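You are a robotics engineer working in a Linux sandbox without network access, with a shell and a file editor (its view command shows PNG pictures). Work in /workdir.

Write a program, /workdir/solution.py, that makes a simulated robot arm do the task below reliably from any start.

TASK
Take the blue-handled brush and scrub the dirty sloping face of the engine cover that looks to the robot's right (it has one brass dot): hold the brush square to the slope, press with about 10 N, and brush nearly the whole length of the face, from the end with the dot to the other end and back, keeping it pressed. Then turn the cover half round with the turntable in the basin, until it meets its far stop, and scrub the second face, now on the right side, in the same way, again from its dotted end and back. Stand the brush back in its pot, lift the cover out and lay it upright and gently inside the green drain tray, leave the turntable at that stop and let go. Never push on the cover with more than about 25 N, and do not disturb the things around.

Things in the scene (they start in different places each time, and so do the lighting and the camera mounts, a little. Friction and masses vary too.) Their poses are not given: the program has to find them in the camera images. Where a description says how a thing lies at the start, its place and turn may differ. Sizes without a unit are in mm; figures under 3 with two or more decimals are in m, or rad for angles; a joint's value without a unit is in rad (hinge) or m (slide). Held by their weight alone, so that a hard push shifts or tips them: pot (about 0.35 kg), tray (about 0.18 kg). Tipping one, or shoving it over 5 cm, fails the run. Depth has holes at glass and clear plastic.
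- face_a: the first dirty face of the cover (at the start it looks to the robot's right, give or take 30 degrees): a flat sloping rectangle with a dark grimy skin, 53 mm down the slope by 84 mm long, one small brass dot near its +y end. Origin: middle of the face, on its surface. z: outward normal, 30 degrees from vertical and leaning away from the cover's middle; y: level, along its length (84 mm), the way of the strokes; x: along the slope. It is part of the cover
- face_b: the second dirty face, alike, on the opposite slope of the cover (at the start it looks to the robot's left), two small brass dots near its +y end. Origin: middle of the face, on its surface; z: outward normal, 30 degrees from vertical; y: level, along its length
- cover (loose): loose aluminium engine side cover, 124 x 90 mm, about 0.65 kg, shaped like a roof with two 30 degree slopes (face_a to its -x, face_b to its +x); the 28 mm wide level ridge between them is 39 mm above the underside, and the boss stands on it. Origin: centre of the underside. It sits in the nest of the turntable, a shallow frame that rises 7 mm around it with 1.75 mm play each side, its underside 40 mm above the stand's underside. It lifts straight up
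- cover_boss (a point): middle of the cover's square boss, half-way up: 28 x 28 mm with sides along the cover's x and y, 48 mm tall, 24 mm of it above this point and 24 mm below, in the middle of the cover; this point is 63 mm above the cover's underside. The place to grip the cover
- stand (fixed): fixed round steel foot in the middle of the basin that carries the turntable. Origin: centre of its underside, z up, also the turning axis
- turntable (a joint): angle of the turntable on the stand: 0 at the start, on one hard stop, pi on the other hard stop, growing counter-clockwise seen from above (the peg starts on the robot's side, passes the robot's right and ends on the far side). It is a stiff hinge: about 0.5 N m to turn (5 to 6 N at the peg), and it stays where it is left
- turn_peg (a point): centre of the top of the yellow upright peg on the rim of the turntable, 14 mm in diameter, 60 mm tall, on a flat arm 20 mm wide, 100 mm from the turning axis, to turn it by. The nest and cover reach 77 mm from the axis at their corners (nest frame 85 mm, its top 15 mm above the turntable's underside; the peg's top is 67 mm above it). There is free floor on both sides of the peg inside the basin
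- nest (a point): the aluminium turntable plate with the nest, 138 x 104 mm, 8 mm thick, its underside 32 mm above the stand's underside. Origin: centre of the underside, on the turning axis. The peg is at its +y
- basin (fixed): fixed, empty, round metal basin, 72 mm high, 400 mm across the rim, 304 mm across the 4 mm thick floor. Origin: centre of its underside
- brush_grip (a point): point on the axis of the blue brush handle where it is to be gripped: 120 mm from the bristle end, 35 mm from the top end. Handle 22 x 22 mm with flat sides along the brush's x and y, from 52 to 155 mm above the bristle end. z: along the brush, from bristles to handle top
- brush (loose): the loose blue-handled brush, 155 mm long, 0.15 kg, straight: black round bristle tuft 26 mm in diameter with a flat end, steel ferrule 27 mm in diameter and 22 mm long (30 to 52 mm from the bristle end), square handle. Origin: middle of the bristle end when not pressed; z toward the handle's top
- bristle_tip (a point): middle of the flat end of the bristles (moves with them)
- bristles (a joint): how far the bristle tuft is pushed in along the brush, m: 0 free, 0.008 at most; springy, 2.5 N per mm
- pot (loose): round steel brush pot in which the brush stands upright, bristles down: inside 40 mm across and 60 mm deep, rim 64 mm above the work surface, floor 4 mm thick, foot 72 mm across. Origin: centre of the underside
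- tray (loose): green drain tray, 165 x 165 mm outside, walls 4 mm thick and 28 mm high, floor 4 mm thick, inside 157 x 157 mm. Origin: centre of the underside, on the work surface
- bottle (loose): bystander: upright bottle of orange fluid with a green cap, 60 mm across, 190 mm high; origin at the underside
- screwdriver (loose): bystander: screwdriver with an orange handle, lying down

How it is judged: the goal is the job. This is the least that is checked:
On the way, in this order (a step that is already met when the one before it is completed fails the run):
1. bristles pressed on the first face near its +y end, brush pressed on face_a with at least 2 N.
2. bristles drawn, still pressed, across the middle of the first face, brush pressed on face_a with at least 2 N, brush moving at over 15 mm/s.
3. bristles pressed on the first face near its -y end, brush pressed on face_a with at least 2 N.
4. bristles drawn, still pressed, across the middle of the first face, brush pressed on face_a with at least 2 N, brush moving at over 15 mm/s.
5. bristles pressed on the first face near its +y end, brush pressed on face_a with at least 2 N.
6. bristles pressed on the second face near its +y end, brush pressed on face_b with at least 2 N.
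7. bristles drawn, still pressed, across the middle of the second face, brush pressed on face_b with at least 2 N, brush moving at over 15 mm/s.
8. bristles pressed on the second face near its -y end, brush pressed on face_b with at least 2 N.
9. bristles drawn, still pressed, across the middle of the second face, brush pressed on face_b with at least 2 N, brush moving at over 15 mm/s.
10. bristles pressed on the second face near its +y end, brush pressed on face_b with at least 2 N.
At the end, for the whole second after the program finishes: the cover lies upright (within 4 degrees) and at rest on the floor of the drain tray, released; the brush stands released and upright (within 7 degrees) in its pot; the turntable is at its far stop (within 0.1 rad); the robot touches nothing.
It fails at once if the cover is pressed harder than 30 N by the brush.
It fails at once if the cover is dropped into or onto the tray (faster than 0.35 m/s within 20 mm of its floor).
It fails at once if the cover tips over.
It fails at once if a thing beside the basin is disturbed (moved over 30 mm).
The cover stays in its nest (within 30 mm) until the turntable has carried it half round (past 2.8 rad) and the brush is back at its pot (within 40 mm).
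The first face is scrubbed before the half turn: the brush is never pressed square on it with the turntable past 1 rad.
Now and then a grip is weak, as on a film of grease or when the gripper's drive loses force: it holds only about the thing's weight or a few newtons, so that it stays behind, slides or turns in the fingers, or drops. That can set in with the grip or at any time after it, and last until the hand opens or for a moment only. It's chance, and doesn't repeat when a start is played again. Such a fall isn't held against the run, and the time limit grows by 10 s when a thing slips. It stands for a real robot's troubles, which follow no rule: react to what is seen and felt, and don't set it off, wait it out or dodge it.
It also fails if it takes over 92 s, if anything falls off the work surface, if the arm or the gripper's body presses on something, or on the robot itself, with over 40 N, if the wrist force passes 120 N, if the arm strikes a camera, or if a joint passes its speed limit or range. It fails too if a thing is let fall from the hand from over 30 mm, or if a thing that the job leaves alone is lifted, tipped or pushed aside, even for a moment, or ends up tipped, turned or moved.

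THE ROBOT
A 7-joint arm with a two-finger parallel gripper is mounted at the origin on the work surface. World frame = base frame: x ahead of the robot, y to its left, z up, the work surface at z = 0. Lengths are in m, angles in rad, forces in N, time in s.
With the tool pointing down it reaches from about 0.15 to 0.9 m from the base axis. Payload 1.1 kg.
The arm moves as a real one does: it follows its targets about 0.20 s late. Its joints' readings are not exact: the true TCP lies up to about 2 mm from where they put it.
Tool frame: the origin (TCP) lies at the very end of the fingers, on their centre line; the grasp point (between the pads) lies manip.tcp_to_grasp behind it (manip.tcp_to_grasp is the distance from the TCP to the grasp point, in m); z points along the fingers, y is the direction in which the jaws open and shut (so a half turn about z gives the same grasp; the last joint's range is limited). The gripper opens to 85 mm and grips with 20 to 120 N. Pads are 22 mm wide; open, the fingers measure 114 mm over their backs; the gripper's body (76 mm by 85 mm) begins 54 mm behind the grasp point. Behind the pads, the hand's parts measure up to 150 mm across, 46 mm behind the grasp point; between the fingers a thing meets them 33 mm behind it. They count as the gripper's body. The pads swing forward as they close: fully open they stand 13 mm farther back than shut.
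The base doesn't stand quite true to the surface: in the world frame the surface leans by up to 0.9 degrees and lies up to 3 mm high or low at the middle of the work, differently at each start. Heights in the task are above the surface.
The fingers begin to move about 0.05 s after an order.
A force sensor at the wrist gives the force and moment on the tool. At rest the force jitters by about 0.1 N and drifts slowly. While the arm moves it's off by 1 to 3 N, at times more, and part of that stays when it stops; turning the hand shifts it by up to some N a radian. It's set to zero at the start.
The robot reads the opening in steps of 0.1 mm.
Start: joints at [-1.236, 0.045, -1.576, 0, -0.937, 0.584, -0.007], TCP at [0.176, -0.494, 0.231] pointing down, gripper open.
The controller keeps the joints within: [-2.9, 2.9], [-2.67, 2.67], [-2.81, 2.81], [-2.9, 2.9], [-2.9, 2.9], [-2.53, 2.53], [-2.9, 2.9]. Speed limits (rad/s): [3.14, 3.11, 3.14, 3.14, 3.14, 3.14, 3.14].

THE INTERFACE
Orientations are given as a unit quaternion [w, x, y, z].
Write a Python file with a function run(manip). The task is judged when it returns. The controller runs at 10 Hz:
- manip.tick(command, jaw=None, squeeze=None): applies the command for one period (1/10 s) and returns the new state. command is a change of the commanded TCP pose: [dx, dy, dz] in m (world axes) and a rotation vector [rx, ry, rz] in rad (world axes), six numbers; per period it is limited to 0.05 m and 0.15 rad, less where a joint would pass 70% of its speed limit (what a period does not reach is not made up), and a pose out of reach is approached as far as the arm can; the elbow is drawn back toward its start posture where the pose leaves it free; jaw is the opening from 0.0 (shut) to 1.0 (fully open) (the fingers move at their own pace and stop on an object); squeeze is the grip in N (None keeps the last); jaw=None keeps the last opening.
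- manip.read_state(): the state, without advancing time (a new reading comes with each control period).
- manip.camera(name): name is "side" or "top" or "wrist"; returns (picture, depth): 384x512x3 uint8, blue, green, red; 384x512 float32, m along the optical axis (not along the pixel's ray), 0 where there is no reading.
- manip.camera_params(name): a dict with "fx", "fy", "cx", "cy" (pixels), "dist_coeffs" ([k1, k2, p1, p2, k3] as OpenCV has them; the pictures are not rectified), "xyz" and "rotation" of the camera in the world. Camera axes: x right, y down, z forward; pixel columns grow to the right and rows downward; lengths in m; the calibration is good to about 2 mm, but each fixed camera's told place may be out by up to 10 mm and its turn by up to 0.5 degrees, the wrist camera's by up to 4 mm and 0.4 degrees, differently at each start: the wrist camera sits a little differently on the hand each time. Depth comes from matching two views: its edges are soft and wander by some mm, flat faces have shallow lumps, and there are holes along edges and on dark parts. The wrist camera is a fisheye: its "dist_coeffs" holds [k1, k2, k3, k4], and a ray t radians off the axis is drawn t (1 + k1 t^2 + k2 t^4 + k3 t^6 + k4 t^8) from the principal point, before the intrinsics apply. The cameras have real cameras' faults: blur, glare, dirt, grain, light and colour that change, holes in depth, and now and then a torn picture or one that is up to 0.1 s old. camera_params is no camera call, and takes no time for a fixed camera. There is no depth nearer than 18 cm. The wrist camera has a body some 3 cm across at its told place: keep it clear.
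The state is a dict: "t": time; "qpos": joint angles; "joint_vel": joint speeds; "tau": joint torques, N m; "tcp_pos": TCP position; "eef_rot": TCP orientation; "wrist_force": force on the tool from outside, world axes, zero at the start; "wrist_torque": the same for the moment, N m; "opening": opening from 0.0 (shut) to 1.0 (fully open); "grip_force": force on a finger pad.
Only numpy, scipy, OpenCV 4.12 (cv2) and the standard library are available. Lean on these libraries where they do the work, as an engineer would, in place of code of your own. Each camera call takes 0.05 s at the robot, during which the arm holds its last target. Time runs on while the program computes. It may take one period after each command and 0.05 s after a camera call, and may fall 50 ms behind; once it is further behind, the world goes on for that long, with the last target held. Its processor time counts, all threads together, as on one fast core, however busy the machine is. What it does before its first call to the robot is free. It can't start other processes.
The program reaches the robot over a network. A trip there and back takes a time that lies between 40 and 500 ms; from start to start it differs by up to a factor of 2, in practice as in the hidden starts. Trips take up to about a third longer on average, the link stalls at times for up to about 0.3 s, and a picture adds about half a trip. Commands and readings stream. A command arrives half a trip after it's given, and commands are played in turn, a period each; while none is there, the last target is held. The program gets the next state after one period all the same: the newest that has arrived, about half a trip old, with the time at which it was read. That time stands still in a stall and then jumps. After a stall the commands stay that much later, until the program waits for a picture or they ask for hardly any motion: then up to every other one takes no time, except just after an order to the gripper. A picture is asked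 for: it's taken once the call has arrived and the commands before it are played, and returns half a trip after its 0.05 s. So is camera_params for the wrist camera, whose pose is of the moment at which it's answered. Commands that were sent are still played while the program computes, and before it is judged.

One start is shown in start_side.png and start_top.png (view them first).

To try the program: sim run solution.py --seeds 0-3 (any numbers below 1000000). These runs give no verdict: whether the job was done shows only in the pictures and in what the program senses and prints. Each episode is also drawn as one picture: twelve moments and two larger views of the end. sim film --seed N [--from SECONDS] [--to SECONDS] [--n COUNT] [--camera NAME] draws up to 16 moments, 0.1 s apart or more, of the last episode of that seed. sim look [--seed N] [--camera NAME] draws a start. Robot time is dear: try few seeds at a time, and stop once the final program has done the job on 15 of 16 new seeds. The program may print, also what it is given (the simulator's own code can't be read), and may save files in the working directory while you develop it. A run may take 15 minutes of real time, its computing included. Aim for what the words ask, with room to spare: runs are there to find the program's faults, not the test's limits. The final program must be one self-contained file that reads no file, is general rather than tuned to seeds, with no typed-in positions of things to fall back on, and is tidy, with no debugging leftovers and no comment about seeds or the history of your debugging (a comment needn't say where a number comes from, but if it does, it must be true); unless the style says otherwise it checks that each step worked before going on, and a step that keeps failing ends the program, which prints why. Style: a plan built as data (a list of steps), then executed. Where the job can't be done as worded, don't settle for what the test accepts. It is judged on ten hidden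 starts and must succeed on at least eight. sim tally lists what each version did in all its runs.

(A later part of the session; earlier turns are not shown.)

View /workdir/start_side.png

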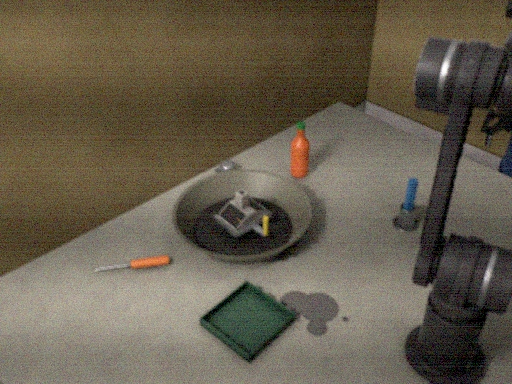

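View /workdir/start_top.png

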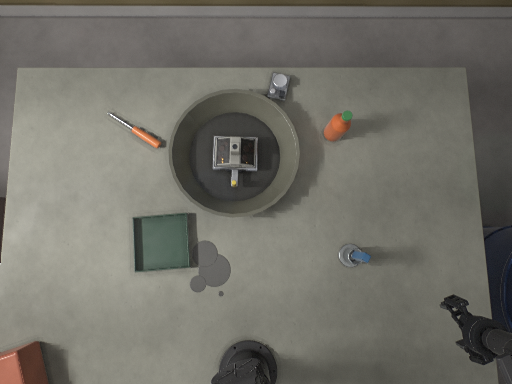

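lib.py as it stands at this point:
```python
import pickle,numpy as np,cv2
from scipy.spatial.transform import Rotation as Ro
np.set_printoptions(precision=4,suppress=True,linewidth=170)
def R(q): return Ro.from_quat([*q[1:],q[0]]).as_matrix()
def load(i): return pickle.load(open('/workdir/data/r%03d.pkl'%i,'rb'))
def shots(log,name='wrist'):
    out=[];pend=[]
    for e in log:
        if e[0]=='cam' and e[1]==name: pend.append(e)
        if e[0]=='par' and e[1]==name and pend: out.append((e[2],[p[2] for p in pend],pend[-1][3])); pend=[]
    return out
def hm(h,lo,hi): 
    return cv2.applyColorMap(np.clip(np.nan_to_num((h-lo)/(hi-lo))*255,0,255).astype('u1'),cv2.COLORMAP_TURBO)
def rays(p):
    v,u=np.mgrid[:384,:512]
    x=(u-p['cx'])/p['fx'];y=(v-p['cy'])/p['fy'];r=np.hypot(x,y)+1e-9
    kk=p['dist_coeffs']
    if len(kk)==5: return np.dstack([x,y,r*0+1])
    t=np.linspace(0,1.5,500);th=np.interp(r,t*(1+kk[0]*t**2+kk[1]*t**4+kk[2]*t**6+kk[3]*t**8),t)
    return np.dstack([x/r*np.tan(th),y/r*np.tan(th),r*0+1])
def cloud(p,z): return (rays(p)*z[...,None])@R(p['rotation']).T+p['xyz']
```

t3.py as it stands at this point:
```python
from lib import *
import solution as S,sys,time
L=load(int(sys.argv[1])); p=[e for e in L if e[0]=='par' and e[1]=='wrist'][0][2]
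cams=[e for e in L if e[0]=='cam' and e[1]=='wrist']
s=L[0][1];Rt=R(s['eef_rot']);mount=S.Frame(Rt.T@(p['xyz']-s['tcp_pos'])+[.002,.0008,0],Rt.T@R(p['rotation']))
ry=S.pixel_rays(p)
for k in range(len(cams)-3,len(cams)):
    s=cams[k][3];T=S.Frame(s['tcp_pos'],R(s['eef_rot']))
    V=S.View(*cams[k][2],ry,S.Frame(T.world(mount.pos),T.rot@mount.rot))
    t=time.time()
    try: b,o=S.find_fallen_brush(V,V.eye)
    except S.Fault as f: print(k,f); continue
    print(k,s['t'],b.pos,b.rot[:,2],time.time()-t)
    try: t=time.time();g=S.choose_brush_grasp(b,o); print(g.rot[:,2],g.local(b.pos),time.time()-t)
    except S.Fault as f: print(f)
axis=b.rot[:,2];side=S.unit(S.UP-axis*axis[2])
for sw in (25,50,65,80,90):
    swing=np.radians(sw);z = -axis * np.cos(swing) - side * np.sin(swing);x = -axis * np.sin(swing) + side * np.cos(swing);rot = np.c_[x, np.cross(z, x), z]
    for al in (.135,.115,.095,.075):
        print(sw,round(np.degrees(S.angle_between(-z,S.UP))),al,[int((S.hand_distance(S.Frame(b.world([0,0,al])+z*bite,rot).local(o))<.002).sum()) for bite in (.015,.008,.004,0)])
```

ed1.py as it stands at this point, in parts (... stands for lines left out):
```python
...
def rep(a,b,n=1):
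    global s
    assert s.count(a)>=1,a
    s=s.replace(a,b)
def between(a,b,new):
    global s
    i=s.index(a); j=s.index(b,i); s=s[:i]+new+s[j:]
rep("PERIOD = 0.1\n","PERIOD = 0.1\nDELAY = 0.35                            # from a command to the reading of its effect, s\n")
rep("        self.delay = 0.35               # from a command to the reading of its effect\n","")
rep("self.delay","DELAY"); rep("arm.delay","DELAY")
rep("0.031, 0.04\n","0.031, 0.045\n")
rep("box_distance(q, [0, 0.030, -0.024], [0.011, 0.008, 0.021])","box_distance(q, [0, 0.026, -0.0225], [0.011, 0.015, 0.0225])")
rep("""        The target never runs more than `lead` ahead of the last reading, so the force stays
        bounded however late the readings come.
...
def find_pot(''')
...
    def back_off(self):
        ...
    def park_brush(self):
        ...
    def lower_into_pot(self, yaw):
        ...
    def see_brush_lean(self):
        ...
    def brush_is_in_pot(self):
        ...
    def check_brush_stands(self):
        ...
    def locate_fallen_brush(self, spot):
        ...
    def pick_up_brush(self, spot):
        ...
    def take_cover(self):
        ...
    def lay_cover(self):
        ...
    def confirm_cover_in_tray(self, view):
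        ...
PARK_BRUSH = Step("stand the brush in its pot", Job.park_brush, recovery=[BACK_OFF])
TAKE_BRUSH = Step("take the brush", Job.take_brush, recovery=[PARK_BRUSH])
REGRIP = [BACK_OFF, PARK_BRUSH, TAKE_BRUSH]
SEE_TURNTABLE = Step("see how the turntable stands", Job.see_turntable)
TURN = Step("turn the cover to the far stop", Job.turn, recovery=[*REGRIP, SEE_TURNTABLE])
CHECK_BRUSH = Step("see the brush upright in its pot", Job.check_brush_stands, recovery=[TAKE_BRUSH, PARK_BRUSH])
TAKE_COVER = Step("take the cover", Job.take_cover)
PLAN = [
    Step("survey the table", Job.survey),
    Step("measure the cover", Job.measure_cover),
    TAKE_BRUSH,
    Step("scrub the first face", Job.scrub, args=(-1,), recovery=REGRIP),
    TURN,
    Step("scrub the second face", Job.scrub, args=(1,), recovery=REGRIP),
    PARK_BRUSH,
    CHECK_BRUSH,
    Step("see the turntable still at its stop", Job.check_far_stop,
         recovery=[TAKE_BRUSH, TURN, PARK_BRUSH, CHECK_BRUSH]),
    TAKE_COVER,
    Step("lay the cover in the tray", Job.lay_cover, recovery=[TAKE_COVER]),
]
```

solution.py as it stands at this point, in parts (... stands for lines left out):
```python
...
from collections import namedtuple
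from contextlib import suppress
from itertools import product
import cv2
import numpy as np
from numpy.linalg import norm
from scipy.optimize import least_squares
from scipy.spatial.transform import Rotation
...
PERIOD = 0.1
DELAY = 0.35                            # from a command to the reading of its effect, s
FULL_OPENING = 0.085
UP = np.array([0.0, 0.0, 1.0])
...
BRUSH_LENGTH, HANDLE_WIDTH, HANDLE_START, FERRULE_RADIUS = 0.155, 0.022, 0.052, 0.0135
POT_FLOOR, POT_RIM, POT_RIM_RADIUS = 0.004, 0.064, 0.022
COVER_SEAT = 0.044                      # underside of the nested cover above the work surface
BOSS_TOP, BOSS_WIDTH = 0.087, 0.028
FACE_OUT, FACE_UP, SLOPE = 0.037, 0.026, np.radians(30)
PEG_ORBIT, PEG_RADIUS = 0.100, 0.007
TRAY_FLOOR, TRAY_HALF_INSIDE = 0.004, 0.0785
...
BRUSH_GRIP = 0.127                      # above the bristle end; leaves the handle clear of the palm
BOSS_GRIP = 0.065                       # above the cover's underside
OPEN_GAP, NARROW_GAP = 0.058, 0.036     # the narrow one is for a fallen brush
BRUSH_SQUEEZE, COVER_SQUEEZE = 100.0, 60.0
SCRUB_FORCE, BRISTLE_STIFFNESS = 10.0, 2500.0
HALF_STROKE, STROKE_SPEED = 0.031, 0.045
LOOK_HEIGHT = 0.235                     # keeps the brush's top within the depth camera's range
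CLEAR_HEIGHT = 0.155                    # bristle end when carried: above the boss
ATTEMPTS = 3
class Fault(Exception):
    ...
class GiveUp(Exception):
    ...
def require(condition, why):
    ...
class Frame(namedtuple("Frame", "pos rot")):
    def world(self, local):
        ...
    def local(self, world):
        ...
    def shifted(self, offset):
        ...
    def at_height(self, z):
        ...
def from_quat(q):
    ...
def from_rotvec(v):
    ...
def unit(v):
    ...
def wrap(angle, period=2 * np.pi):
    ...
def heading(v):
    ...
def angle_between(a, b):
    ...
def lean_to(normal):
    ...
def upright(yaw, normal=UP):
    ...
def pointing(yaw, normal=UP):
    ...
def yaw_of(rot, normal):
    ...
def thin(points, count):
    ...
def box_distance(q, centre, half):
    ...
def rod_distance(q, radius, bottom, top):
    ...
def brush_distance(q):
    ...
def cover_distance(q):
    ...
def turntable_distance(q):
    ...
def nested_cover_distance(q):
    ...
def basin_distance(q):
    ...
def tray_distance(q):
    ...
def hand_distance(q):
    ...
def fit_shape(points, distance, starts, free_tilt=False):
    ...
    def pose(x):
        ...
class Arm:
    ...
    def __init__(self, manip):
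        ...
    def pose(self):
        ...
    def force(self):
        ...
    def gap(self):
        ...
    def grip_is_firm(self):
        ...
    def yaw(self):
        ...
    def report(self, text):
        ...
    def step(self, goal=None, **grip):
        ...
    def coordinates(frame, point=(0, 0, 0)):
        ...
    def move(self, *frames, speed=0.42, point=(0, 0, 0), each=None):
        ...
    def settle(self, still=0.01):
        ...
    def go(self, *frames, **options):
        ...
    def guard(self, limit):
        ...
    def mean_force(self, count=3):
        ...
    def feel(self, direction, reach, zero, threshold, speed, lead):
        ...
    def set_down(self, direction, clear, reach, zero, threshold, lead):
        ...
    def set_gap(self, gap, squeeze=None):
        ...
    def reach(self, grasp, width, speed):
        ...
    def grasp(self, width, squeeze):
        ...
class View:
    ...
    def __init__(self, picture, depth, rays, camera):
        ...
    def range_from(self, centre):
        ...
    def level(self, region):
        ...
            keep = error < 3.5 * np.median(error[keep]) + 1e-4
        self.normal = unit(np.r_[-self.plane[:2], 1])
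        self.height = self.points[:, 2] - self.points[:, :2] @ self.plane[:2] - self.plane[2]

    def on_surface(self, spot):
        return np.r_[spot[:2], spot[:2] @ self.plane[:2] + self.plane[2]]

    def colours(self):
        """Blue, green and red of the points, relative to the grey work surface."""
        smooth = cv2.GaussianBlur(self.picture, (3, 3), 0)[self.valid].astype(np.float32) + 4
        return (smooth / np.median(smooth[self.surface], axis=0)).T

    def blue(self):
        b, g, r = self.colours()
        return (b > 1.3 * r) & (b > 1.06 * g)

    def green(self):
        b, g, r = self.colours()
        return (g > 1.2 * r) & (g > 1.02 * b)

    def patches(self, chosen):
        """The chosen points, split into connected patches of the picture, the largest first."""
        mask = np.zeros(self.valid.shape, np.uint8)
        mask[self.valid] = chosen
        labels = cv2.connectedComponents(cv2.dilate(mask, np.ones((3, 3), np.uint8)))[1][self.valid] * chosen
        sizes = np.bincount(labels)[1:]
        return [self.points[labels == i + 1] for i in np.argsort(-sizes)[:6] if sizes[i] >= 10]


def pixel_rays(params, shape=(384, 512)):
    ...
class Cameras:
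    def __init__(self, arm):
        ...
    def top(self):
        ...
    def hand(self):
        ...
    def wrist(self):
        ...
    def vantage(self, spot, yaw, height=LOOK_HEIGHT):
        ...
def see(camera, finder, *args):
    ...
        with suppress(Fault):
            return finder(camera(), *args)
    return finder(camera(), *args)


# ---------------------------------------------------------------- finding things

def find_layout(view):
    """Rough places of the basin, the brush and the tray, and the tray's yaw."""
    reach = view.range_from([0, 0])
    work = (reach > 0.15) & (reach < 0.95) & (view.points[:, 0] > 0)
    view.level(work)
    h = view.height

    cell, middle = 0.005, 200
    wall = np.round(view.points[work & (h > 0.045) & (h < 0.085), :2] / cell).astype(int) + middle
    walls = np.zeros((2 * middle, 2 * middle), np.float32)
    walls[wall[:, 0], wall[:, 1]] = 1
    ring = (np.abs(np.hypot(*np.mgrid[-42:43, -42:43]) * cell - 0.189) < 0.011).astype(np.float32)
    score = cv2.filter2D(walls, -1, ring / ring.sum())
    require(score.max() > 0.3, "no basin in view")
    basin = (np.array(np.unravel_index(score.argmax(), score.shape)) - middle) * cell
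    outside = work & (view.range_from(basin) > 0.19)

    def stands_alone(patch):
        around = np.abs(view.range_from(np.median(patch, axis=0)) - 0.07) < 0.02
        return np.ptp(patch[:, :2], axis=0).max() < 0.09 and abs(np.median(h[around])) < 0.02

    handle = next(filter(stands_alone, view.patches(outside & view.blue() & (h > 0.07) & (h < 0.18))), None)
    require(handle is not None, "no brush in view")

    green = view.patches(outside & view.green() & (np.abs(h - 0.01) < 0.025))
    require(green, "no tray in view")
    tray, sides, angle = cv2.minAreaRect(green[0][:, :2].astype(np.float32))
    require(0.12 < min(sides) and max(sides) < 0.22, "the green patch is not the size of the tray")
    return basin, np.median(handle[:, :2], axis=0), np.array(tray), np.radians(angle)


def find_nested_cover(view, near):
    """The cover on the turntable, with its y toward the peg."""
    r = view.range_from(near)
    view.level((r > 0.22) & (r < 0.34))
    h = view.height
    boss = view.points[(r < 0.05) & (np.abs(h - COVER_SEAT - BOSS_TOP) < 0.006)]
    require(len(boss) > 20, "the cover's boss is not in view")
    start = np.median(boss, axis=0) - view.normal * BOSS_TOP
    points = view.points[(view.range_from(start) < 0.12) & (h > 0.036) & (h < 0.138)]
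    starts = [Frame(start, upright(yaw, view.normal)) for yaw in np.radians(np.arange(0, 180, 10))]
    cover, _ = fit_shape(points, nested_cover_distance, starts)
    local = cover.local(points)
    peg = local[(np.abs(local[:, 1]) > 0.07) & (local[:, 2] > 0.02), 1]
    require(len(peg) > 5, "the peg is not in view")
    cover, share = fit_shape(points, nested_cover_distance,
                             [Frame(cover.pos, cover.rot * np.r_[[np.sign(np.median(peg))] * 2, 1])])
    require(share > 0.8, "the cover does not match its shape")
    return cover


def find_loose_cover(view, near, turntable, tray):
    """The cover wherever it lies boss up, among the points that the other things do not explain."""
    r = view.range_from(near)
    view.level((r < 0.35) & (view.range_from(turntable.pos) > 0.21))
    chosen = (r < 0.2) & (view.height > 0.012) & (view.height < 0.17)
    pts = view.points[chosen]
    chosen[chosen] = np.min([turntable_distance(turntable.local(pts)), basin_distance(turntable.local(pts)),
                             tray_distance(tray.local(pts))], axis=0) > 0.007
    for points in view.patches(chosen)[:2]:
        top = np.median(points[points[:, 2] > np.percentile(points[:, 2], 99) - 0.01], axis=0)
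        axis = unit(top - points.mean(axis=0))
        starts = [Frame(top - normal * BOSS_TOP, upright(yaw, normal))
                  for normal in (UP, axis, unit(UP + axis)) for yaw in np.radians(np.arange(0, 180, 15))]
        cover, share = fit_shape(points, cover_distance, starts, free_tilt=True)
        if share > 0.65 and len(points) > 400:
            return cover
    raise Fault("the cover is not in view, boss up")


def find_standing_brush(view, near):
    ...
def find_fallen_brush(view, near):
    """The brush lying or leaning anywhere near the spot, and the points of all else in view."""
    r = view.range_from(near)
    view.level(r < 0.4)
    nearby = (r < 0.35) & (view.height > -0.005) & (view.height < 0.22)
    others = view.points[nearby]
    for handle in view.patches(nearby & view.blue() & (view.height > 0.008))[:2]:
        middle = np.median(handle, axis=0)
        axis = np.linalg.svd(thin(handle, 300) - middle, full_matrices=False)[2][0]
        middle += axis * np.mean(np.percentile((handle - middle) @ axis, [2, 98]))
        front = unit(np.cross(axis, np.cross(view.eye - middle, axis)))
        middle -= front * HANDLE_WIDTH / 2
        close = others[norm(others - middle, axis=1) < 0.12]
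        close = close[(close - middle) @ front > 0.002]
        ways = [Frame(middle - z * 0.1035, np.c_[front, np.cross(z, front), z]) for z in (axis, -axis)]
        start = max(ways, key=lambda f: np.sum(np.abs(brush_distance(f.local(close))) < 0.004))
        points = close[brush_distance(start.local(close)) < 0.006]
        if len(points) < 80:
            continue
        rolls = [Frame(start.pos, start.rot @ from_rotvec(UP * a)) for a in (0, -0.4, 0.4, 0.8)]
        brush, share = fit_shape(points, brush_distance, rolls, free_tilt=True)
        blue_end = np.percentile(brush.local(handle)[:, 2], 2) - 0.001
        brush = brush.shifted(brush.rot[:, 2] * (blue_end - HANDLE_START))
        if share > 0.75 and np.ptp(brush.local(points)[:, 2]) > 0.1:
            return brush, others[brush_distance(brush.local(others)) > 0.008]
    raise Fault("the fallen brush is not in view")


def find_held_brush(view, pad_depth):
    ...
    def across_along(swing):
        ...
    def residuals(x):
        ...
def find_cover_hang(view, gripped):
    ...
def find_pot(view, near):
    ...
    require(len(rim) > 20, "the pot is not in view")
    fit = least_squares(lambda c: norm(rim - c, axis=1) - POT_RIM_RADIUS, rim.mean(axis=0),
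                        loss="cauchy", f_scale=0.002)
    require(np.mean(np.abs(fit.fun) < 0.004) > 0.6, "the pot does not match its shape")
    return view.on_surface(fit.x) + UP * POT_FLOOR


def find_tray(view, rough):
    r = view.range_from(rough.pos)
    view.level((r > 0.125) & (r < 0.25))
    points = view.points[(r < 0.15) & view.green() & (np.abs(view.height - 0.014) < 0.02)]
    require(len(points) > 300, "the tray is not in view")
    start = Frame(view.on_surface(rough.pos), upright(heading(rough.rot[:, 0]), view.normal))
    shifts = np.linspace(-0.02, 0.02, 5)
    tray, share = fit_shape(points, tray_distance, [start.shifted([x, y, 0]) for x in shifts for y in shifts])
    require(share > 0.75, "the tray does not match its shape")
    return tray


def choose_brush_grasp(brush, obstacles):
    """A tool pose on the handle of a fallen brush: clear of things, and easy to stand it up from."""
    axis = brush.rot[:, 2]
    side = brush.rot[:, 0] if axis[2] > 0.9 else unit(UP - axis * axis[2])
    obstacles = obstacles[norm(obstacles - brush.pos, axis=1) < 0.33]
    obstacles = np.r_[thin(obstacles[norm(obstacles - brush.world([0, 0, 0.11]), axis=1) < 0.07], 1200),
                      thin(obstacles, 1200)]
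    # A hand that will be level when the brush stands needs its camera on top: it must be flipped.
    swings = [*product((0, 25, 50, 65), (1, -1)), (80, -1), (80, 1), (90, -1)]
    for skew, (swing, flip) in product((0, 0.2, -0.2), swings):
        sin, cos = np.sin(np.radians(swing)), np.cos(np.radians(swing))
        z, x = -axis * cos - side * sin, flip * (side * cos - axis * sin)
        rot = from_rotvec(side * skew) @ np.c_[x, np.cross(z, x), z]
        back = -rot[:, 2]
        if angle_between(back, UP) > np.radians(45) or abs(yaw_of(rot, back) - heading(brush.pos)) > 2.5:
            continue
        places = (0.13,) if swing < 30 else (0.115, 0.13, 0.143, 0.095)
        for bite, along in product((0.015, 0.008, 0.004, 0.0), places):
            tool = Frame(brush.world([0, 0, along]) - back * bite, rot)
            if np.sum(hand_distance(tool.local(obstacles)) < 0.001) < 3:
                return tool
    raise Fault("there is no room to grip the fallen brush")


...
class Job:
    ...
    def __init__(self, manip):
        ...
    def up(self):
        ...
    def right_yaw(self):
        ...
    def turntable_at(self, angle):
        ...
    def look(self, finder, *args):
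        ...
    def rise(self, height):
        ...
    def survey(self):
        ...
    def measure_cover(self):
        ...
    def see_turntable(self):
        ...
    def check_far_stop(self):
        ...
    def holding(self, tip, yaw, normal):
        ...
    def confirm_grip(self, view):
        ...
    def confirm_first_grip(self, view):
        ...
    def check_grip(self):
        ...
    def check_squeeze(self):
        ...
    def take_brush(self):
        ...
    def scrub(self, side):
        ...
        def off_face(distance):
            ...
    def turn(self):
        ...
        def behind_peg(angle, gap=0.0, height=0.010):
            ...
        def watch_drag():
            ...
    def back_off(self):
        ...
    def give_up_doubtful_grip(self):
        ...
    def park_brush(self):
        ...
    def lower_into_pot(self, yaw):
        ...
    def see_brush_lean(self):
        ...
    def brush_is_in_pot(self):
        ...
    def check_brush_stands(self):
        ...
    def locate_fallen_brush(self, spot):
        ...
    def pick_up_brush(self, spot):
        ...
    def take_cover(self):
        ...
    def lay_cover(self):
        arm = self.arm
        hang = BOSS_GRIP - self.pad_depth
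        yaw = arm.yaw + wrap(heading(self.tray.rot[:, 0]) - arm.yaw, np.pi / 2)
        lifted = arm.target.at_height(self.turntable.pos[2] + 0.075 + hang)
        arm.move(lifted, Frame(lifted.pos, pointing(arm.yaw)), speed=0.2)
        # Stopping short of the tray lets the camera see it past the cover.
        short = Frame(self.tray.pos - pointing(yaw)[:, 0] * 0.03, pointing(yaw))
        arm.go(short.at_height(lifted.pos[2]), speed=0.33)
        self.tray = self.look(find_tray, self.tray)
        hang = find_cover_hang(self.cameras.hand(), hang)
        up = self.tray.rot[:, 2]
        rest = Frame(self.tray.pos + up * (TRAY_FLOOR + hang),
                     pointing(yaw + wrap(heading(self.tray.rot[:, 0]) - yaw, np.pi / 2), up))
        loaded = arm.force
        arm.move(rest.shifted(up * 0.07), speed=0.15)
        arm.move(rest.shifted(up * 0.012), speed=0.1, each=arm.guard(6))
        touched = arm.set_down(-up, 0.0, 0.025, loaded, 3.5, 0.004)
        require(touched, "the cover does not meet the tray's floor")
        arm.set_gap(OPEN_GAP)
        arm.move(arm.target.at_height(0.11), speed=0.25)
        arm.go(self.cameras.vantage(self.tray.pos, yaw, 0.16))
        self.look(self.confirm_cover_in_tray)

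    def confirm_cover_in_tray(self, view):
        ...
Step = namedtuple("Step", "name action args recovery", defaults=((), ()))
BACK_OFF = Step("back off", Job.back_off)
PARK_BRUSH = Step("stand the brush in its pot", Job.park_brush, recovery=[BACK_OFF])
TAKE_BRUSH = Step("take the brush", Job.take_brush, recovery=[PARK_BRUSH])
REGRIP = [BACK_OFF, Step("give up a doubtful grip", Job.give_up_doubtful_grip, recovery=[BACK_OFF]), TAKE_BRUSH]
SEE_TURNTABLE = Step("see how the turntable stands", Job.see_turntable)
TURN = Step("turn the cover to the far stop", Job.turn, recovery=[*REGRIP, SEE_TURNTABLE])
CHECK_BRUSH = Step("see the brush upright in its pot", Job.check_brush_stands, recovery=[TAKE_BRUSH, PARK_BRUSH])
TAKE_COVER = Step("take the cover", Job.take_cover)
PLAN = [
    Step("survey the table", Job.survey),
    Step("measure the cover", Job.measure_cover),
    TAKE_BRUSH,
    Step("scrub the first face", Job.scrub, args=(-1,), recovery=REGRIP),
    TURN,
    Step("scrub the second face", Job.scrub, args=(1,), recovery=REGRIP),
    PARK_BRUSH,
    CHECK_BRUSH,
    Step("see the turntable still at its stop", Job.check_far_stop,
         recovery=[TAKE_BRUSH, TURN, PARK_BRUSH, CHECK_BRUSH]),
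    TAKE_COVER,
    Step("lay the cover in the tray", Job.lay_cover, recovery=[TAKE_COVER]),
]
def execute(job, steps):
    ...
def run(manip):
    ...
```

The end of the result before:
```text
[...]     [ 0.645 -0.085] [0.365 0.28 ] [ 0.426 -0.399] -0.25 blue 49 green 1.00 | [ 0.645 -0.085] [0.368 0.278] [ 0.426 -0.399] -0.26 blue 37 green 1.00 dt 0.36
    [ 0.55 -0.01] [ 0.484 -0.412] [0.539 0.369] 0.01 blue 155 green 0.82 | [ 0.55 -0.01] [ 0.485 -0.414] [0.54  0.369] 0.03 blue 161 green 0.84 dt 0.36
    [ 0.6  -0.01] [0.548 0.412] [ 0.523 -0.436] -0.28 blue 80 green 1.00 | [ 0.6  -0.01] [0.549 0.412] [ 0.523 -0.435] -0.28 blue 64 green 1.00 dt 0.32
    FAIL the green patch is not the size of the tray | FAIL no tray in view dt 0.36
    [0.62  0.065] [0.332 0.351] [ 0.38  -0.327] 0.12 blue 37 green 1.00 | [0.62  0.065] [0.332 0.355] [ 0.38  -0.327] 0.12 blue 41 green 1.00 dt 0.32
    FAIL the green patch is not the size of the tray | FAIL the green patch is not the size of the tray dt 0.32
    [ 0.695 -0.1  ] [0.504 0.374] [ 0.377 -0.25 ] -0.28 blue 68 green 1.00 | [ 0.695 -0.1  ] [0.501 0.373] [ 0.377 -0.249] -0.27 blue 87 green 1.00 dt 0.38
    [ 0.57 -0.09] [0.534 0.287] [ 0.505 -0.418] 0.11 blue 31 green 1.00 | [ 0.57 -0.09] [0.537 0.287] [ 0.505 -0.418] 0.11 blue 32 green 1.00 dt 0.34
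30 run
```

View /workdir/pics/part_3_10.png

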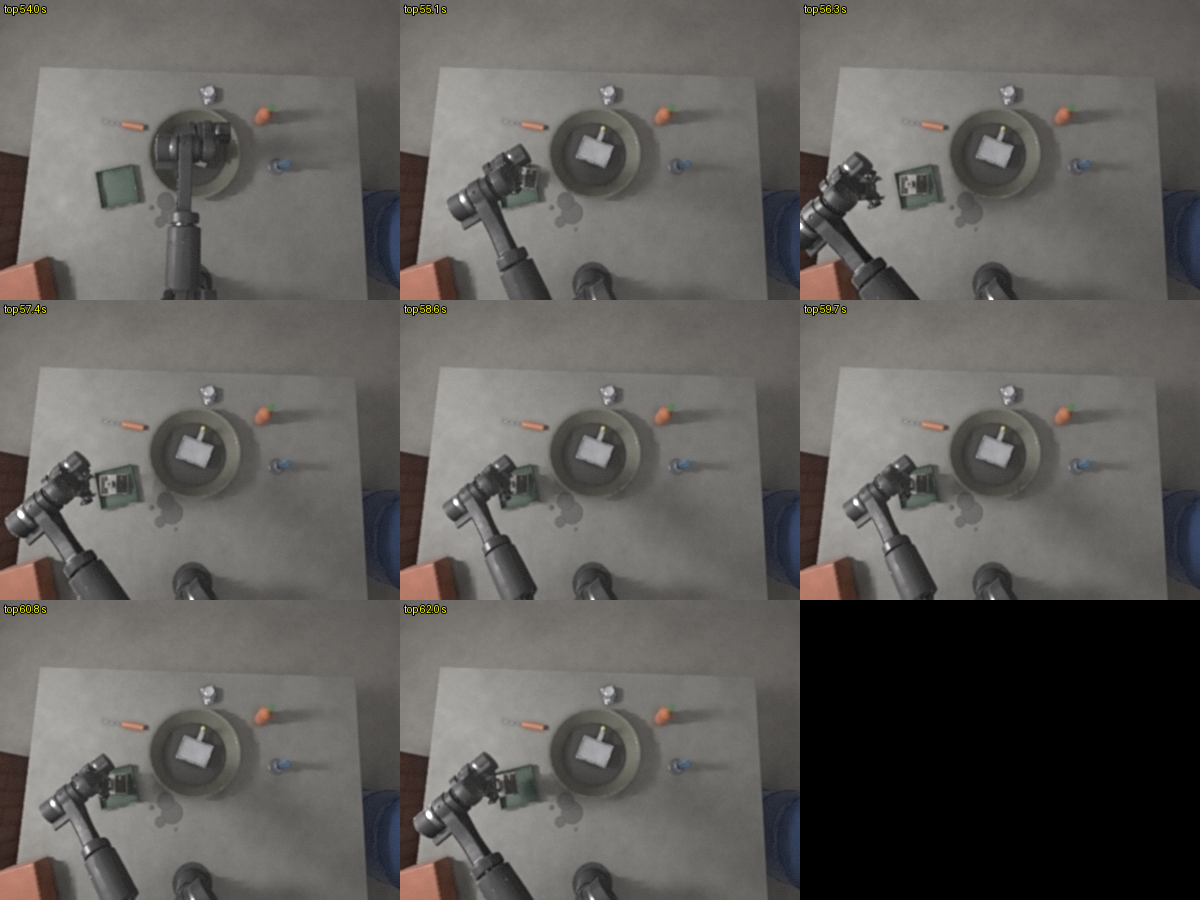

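```bash
cd /workdir; cat > ps2.py <<'E'
import pickle,os
def run(m):
    d={n:(m.camera_params(n),m.camera(n)) for n in ('top','wrist')}
    pickle.dump(d,open('/workdir/data/s_%.5f.pkl'%d['top'][0]['xyz'][0],'wb'))
E
sim run ps2.py --seeds 100-139 | tail -1; cat > t5.py <<'E'
from lib import *
import solution as S,glob
ims=[]
for f in sorted(glob.glob('data/s_*.pkl')):
    d=pickle.load(open(f,'rb')); p,(im,z)=d['top']
    V=S.View(im,z,S.pixel_rays(p),S.Frame(p['xyz'],R(p['rotation'])))
    try: S.find_layout(V)
    except S.Fault as e: print(f,e); ims.append(im)
ims+=[ims[0]*0]*12
cv2.imwrite('m.png',np.vstack([np.hstack([x[60:320,40:470] for x in ims[i:i+4]]) for i in (0,4,8)]))
E
python3 t5.py
```

View /workdir/m.png

```text
40 run
data/s_0.34667.pkl no tray in view
data/s_0.34848.pkl the green patch is not the size of the tray
data/s_0.35429.pkl no tray in view
data/s_0.35779.pkl no tray in view
data/s_0.36010.pkl the green patch is not the size of the tray
data/s_0.36365.pkl the green patch is not the size of the tray
data/s_0.36390.pkl the green patch is not the size of the tray
data/s_0.38663.pkl no tray in view
data/s_0.38690.pkl no tray in view
```

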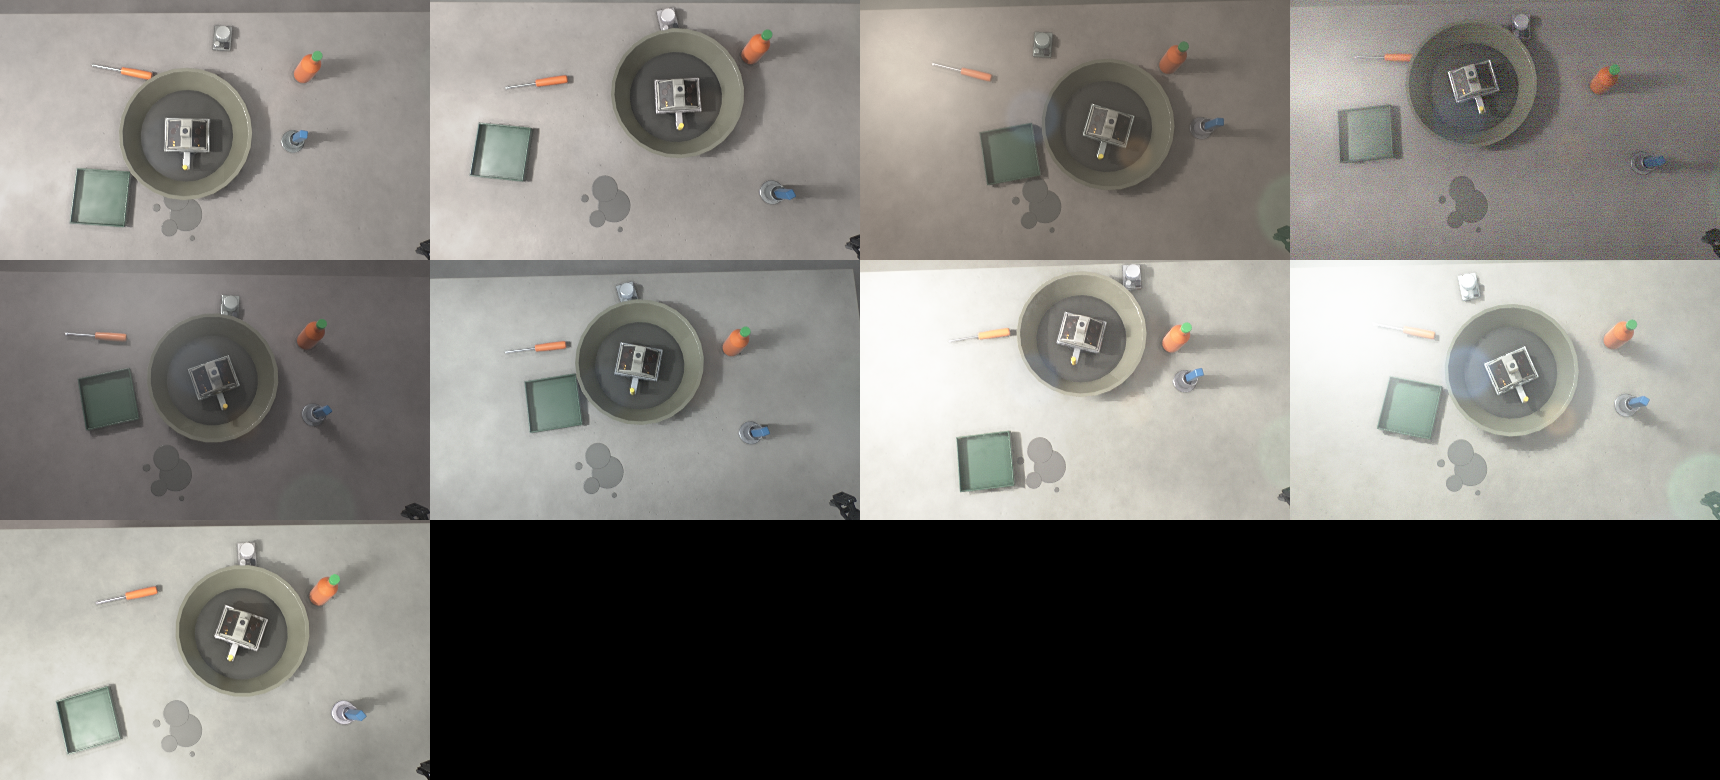

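```bash
cd /workdir; cat > ed8.py <<'E'
exec(open('ed1.py').read().split('rep("PERIOD')[0])
between("    def colours(self):","    def patches(",'''    def tint(self, channel):
        """How much more blue (0) or green (1) than red each point is, compared with the grey work surface."""
        smooth = cv2.GaussianBlur(self.picture, (3, 3), 0)[self.valid].astype(np.float32) + 4
        ratio = np.log(smooth[:, channel] / smooth[:, 2])
        return ratio - np.median(ratio[self.surface])

''')
rep("""        \"\"\"The chosen points, split into connected patches of the picture, the largest first.\"\"\"""","""        \"\"\"Masks of the connected patches of the chosen points, the largest first.\"\"\"""")
rep("[self.points[labels == i + 1] for i in np.argsort(-sizes)[:6] if","[labels == i + 1 for i in np.argsort(-sizes)[:8] if")
between("def find_layout(","def find_nested_cover(",'''def find_layout(view):
    """Rough places of the basin, the brush and the tray, and the tray's yaw."""
    reach = view.range_from([0, 0])
    work = (reach > 0.15) & (reach < 0.95) & (view.points[:, 0] > 0)
    view.level(work)
    h = view.height

    cell, shape, corner = 0.005, (200, 400), np.array([0.0, -1.0])
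    cells = np.ravel_multi_index(((view.points[work, :2] - corner) / cell + 0.5).astype(int).T, shape)
    counts = np.maximum(np.bincount(cells, minlength=np.prod(shape)), 1)

    def plan_view(values):
        return (np.bincount(cells, values[work], len(counts)) / counts).reshape(shape).astype(np.float32)

    def contrast(plan, inside, around):
        return cv2.filter2D(plan, -1, inside / inside.sum() - around / around.sum())

    def peak(score):
        return corner + np.array(np.unravel_index(score.argmax(), shape)) * cell

    x, y = np.mgrid[-42:43, -42:43] * cell
    radius = np.hypot(x, y)
    score = contrast(plan_view((h > 0.045) & (h < 0.085)), np.abs(radius - 0.189) < 0.011, np.abs(radius - 0.13) < 0.02)
    require(score.max() > 0.3, "no basin in view")
    basin = peak(score)
    outside = work & (view.range_from(basin) > 0.205)

    # Glare can wash the colours out, so they only support the shapes.
    low = outside & (np.abs(h - 0.01) < 0.03)
    walls, green = plan_view(low * np.clip(h / 0.012, 0, 1)), plan_view(low * np.clip(view.tint(1) / 0.2, 0, 1))
    yaws, scores = np.radians(np.arange(0, 90, 6)), []
    for yaw in yaws:
        edge = np.abs([x * np.cos(yaw) + y * np.sin(yaw), y * np.cos(yaw) - x * np.sin(yaw)]).max(axis=0)
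        edge = edge[20:-20, 20:-20] - 0.0805
        scores.append(contrast(walls, np.abs(edge) < 0.005, np.abs(np.abs(edge) - 0.017) < 0.006)
                      + contrast(green, edge < 0, np.abs(edge - 0.017) < 0.01))
    best = np.argmax(np.max(scores, axis=(1, 2)))
    require(scores[best].max() > 0.5, "no tray in view")

    blue, handles = view.tint(0), []
    for patch in view.patches(outside & (h > 0.09) & (h < 0.25)):
        spot = np.median(view.points[patch, :2], axis=0)
        around = np.abs(view.range_from(spot) - 0.07) < 0.02
        if abs(np.percentile(h[patch], 95) - BRUSH_LENGTH) < 0.022 and abs(np.median(h[around])) < 0.02:
            handles.append((np.median(blue[patch]), tuple(spot)))
    require(handles and max(handles)[0] > 0.05, "no brush in view")
    print('   scores', score.max().round(2), scores[best].max().round(2), np.max([s[np.hypot(*(np.indices(shape).T*cell+corner-peak(scores[best])).T)>.1].max() for s in scores]).round(2), [round(float(a),2) for a,_ in handles])  # DEV
    return basin, np.array(max(handles)[1]), peak(scores[best]), yaws[best]


''')
rep("    for points in view.patches(chosen)[:2]:\n","    for patch in view.patches(chosen)[:2]:\n        points = view.points[patch]\n")
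rep("    for handle in view.patches(nearby & view.blue() & (view.height > 0.008))[:2]:\n","    for patch in view.patches(nearby & (view.tint(0) > 0.22) & (view.height > 0.008))[:3]:\n        handle = view.points[patch]\n")
between("def find_tray(","def choose_brush_grasp(",'''def find_tray(view, rough, turntable):
    """The tray, from its walls."""
    r = view.range_from(rough.pos)
    view.level((r > 0.125) & (r < 0.25))
    start = Frame(view.on_surface(rough.pos), upright(heading(rough.rot[:, 0]), view.normal))
    points = view.points[(r < 0.15) & (view.height > 0.011) & (view.height < 0.033)]
    points = points[(tray_distance(start.local(points)) < 0.03) & (basin_distance(turntable.local(points)) > 0.012)]
    require(len(points) > 80, "the tray is not in view")
    shifts = np.linspace(-0.02, 0.02, 5)
    tray, share = fit_shape(points, tray_distance, [start.shifted([x, y, 0]) for x in shifts for y in shifts])
    local = tray.local(points)
    on_wall = np.abs(np.abs(local[:, :2]) - 0.0805) < 0.005
    print('   tray', len(points), round(share, 2), on_wall.sum(axis=0), (tray.pos - start.pos).round(4))  # DEV
    require(share > 0.5 and on_wall.sum(axis=0).min() > 20, "the tray does not match its shape")
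    return Frame(view.on_surface(tray.pos), tray.rot)


''')
rep("self.look(find_tray, self.tray)","self.look(find_tray, self.tray, self.turntable)")
open('solution.py','w').write(s)
E
python3 ed8.py; cat > t5.py <<'E'
from lib import *
import solution as S,glob,time,dev_old as O
ims=[]
for f in sorted(glob.glob('data/s_*.pkl')):
    d=pickle.load(open(f,'rb')); p,(im,z)=d['top']
    V=S.View(im,z,S.pixel_rays(p),S.Frame(p['xyz'],R(p['rotation'])))
    try:
        t=time.time();n=S.find_layout(V); t=time.time()-t
        try: o=O.find_layout(O.View(im,z,S.pixel_rays(p),S.Frame(p['xyz'],R(p['rotation'])))); print('      ',[((a-b)*1e3).round() for a,b in zip(n[:3],o[:3])],round(S.wrap(n[3]-o[3],np.pi/2),2),round(t,2))
        except O.Fault: print('      new only',n[2],n[3])
    except S.Fault as e: print(f,e)
E
python3 t5.py | paste - -; cat > t6.py <<'E'
from lib import *
import solution as S,dev_old as O
for i,tr,ax in ((2,(.4726,-.3707),(.605,-.021)),(3,(.489,.347),(.632,-.048)),(7,(.3686,.437),(.5365,.037)),(6,(.3967,.4833),(.558,.062)),(4,(.4267,-.314),(.66,-.012)),(5,(.48,-.407),(.5536,-.1206))):
    L=load(i); p=[e for e in L if e[0]=='par' and e[1]=='wrist'][0][2]; cams=[e for e in L if e[0]=='cam' and e[1]=='wrist']
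    s=L[0][1];Rt=R(s['eef_rot']);mount=S.Frame(Rt.T@(p['xyz']-s['tcp_pos']),Rt.T@R(p['rotation']))
    c=cams[-2]; s=c[3];T=S.Frame(s['tcp_pos'],R(s['eef_rot'])); a=(*c[2],S.pixel_rays(p),S.Frame(T.world(mount.pos),T.rot@mount.rot))
    rough=S.Frame(np.r_[tr,0],S.upright(S.heading(T.rot[:,0])+.05))
    n=S.find_tray(S.View(*a),rough,S.Frame(np.r_[ax,.044],np.eye(3))); o=O.find_tray(O.View(*a),rough)
    print(n.pos-o.pos,S.heading(n.rot[:,0])-S.heading(o.rot[:,0]))
E
python3 t6.py; python3 t3.py 12 | head -4
```

```text
   scores 0.95 1.5 0.33 [0.32]	       [array([0., 0.]), array([1., 1.]), array([-1.,  2.])] 0.03 0.31
   scores 0.95 1.2 0.24 [0.65]	      new only [0.325 0.36 ] 1.4660765716752369
   scores 0.93 1.56 0.29 [0.38]	       [array([ 0., -0.]), array([-3., -2.]), array([1., 1.])] -0.05 0.25
   scores 0.93 1.45 0.35 [0.44]	       [array([ 5., -0.]), array([1., 0.]), array([-2.,  1.])] -0.01 0.27
   scores 0.94 1.13 0.26 [0.63]	      new only [0.45  0.455] 1.4660765716752369
   scores 0.91 1.56 0.29 [0.35]	       [array([0., 0.]), array([ 0., -4.]), array([-1., -2.])] 0.05 0.23
   scores 0.93 1.19 0.27 [0.47]	      new only [0.445 0.205] 0.20943951023931956
   scores 0.92 1.41 0.24 [0.61]	       [array([ 5., -0.]), array([ 1., -0.]), array([ 1., -3.])] -0.01 0.29
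   scores 0.92 0.96 0.25 [0.51]	      new only [0.515 0.425] 0.10471975511965978
   scores 0.94 1.56 0.29 [0.71]	       [array([ 0., -0.]), array([ 0., -0.]), array([-0., -1.])] -0.03 0.25
   scores 0.94 1.38 0.32 [0.36]	      new only [0.525 0.325] 0.20943951023931956
   scores 0.95 1.52 0.31 [0.22]	       [array([0., 0.]), array([-1., -5.]), array([ 1., -3.])] 0.0 0.34
   scores 0.94 1.51 0.28 [0.65]	       [array([5., 0.]), array([ 0., -0.]), array([-3., -2.])] -0.03 0.26
   scores 0.94 1.54 0.29 [0.66]	       [array([0., 0.]), array([ 0., -1.]), array([ 4., -1.])] -0.03 0.25
   scores 0.94 1.52 0.34 [0.18]	       [array([0., 0.]), array([-3., -6.]), array([-1., -3.])] -0.03 0.26
   scores 0.93 1.22 0.38 [0.6]	      new only [0.52 0.28] 0.10471975511965978
   scores 0.92 1.3 0.27 [0.56]	      new only [0.31 0.3 ] 0.10471975511965978
   scores 0.96 1.49 0.32 [0.38]	       [array([0., 0.]), array([ 1., -0.]), array([-0., -2.])] -0.0 0.26
   scores 0.94 1.53 0.34 [0.44]	       [array([0., 0.]), array([ 3., -2.]), array([-0., -1.])] 0.03 0.26
   scores 0.94 1.55 0.29 [0.24]	       [array([0., 0.]), array([ 2., -6.]), array([ 2., -0.])] -0.01 0.26
   scores 0.92 1.5 0.31 [0.19]	       [array([0., 0.]), array([-2., -2.]), array([1., 4.])] 0.04 0.26
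   scores 0.95 1.53 0.31 [0.34]	       [array([0., 0.]), array([0., 1.]), array([-1., -2.])] -0.04 0.27
   scores 0.94 1.53 0.3 [0.24]	       [array([5., 0.]), array([ 0., -7.]), array([ 1., -1.])] 0.02 0.27
   scores 0.93 1.5 0.3 [0.37]	       [array([0., 0.]), array([0., 1.]), array([-1.,  1.])] 0.02 0.25
   scores 0.94 1.58 0.34 [0.15]	       [array([ 0., -0.]), array([-1., -5.]), array([0., 2.])] -0.02 0.27
   scores 0.94 1.58 0.3 [0.23]	       [array([0., 0.]), array([-2., -5.]), array([-0., -2.])] -0.01 0.27
   scores 0.96 1.53 0.34 [0.61]	       [array([5., 0.]), array([-0., -0.]), array([-1., -3.])] -0.04 0.27
   scores 0.93 1.41 0.31 [0.65]	       [array([ 0., -0.]), array([ 0., -2.]), array([1., 1.])] -0.04 0.28
   scores 0.93 1.45 0.26 [0.4]	       [array([ 0., -0.]), array([-1., -3.]), array([1., 2.])] 0.03 0.25
   scores 0.95 1.39 0.24 [0.53]	       [array([0., 0.]), array([-0.,  0.]), array([0., 4.])] -0.02 0.25
   scores 0.92 1.27 0.28 [0.57]	       [array([0., 0.]), array([ 0., -1.]), array([4., 6.])] -0.03 0.25
   scores 0.95 1.13 0.33 [0.45]	      new only [0.48 0.29] 1.361356816555577
   scores 0.95 1.06 0.23 [0.52]	      new only [0.32  0.405] 0.3141592653589793
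   scores 0.92 1.39 0.28 [0.61]	       [array([ 0., -0.]), array([-0., -1.]), array([-1., -0.])] 0.02 0.3
   scores 0.94 1.46 0.35 [0.38]	       [array([ 5., -0.]), array([3., 1.]), array([2., 2.])] -0.03 0.26
   scores 0.94 1.48 0.29 [0.31]	       [array([ 0., -0.]), array([0., 2.]), array([3., 0.])] 0.04 0.37
   scores 0.96 1.54 0.38 [0.52]	       [array([ 0., -0.]), array([ 0., -1.]), array([-2.,  1.])] -0.03 0.26
   scores 0.92 1.49 0.29 [0.56]	       [array([0., 0.]), array([ 0., -0.]), array([3., 5.])] -0.03 0.33
   scores 0.96 1.39 0.29 [0.59]	       [array([ 0., -0.]), array([ 0., -0.]), array([-0.,  3.])] -0.0 0.38
   scores 0.94 1.55 0.31 [0.27]	       [array([ 0., -0.]), array([1., 2.]), array([3., 0.])] 0.05 0.29
   tray 692 0.94 [267 393] [0.0047 0.0045 0.0114]
[ 0.0019 -0.0003  0.0001] -0.041334351754022114
   tray 836 0.9 [286 513] [ 0.0024 -0.     -0.0014]
[ 0.0001 -0.0001  0.    ] -0.0004607955685185239
   tray 794 0.93 [280 475] [-0.0032  0.0068  0.0122]
[-0.0005 -0.0006 -0.    ] 0.00091000922971185
   tray 844 0.91 [288 517] [-0.007  -0.0034  0.0079]
[ 0.0003 -0.0005  0.    ] -0.008304704114251882
   tray 711 0.94 [288 397] [0.0049 0.0038 0.0124]
[ 0.0013 -0.0031 -0.    ] -0.03957258447401202
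   tray 817 0.94 [306 471] [ 0.0019 -0.0079  0.012 ]
[ 0.     -0.0006  0.    ] 0.0023047139944705197
11 41.6667 [ 0.7201 -0.1448  0.0183] [-0.9837  0.1799 -0.0052] 0.05725598335266113
[ 0.6362 -0.1163 -0.7627] [0.1095 0.     0.0919] 0.024752140045166016
12 43.975 [ 0.7205 -0.1429  0.0192] [-0.9915  0.1282 -0.021 ] 0.09496951103210449
[ 0.438  -0.0566 -0.8972] [ 0.1296 -0.      0.0604] 0.0508723258972168
```

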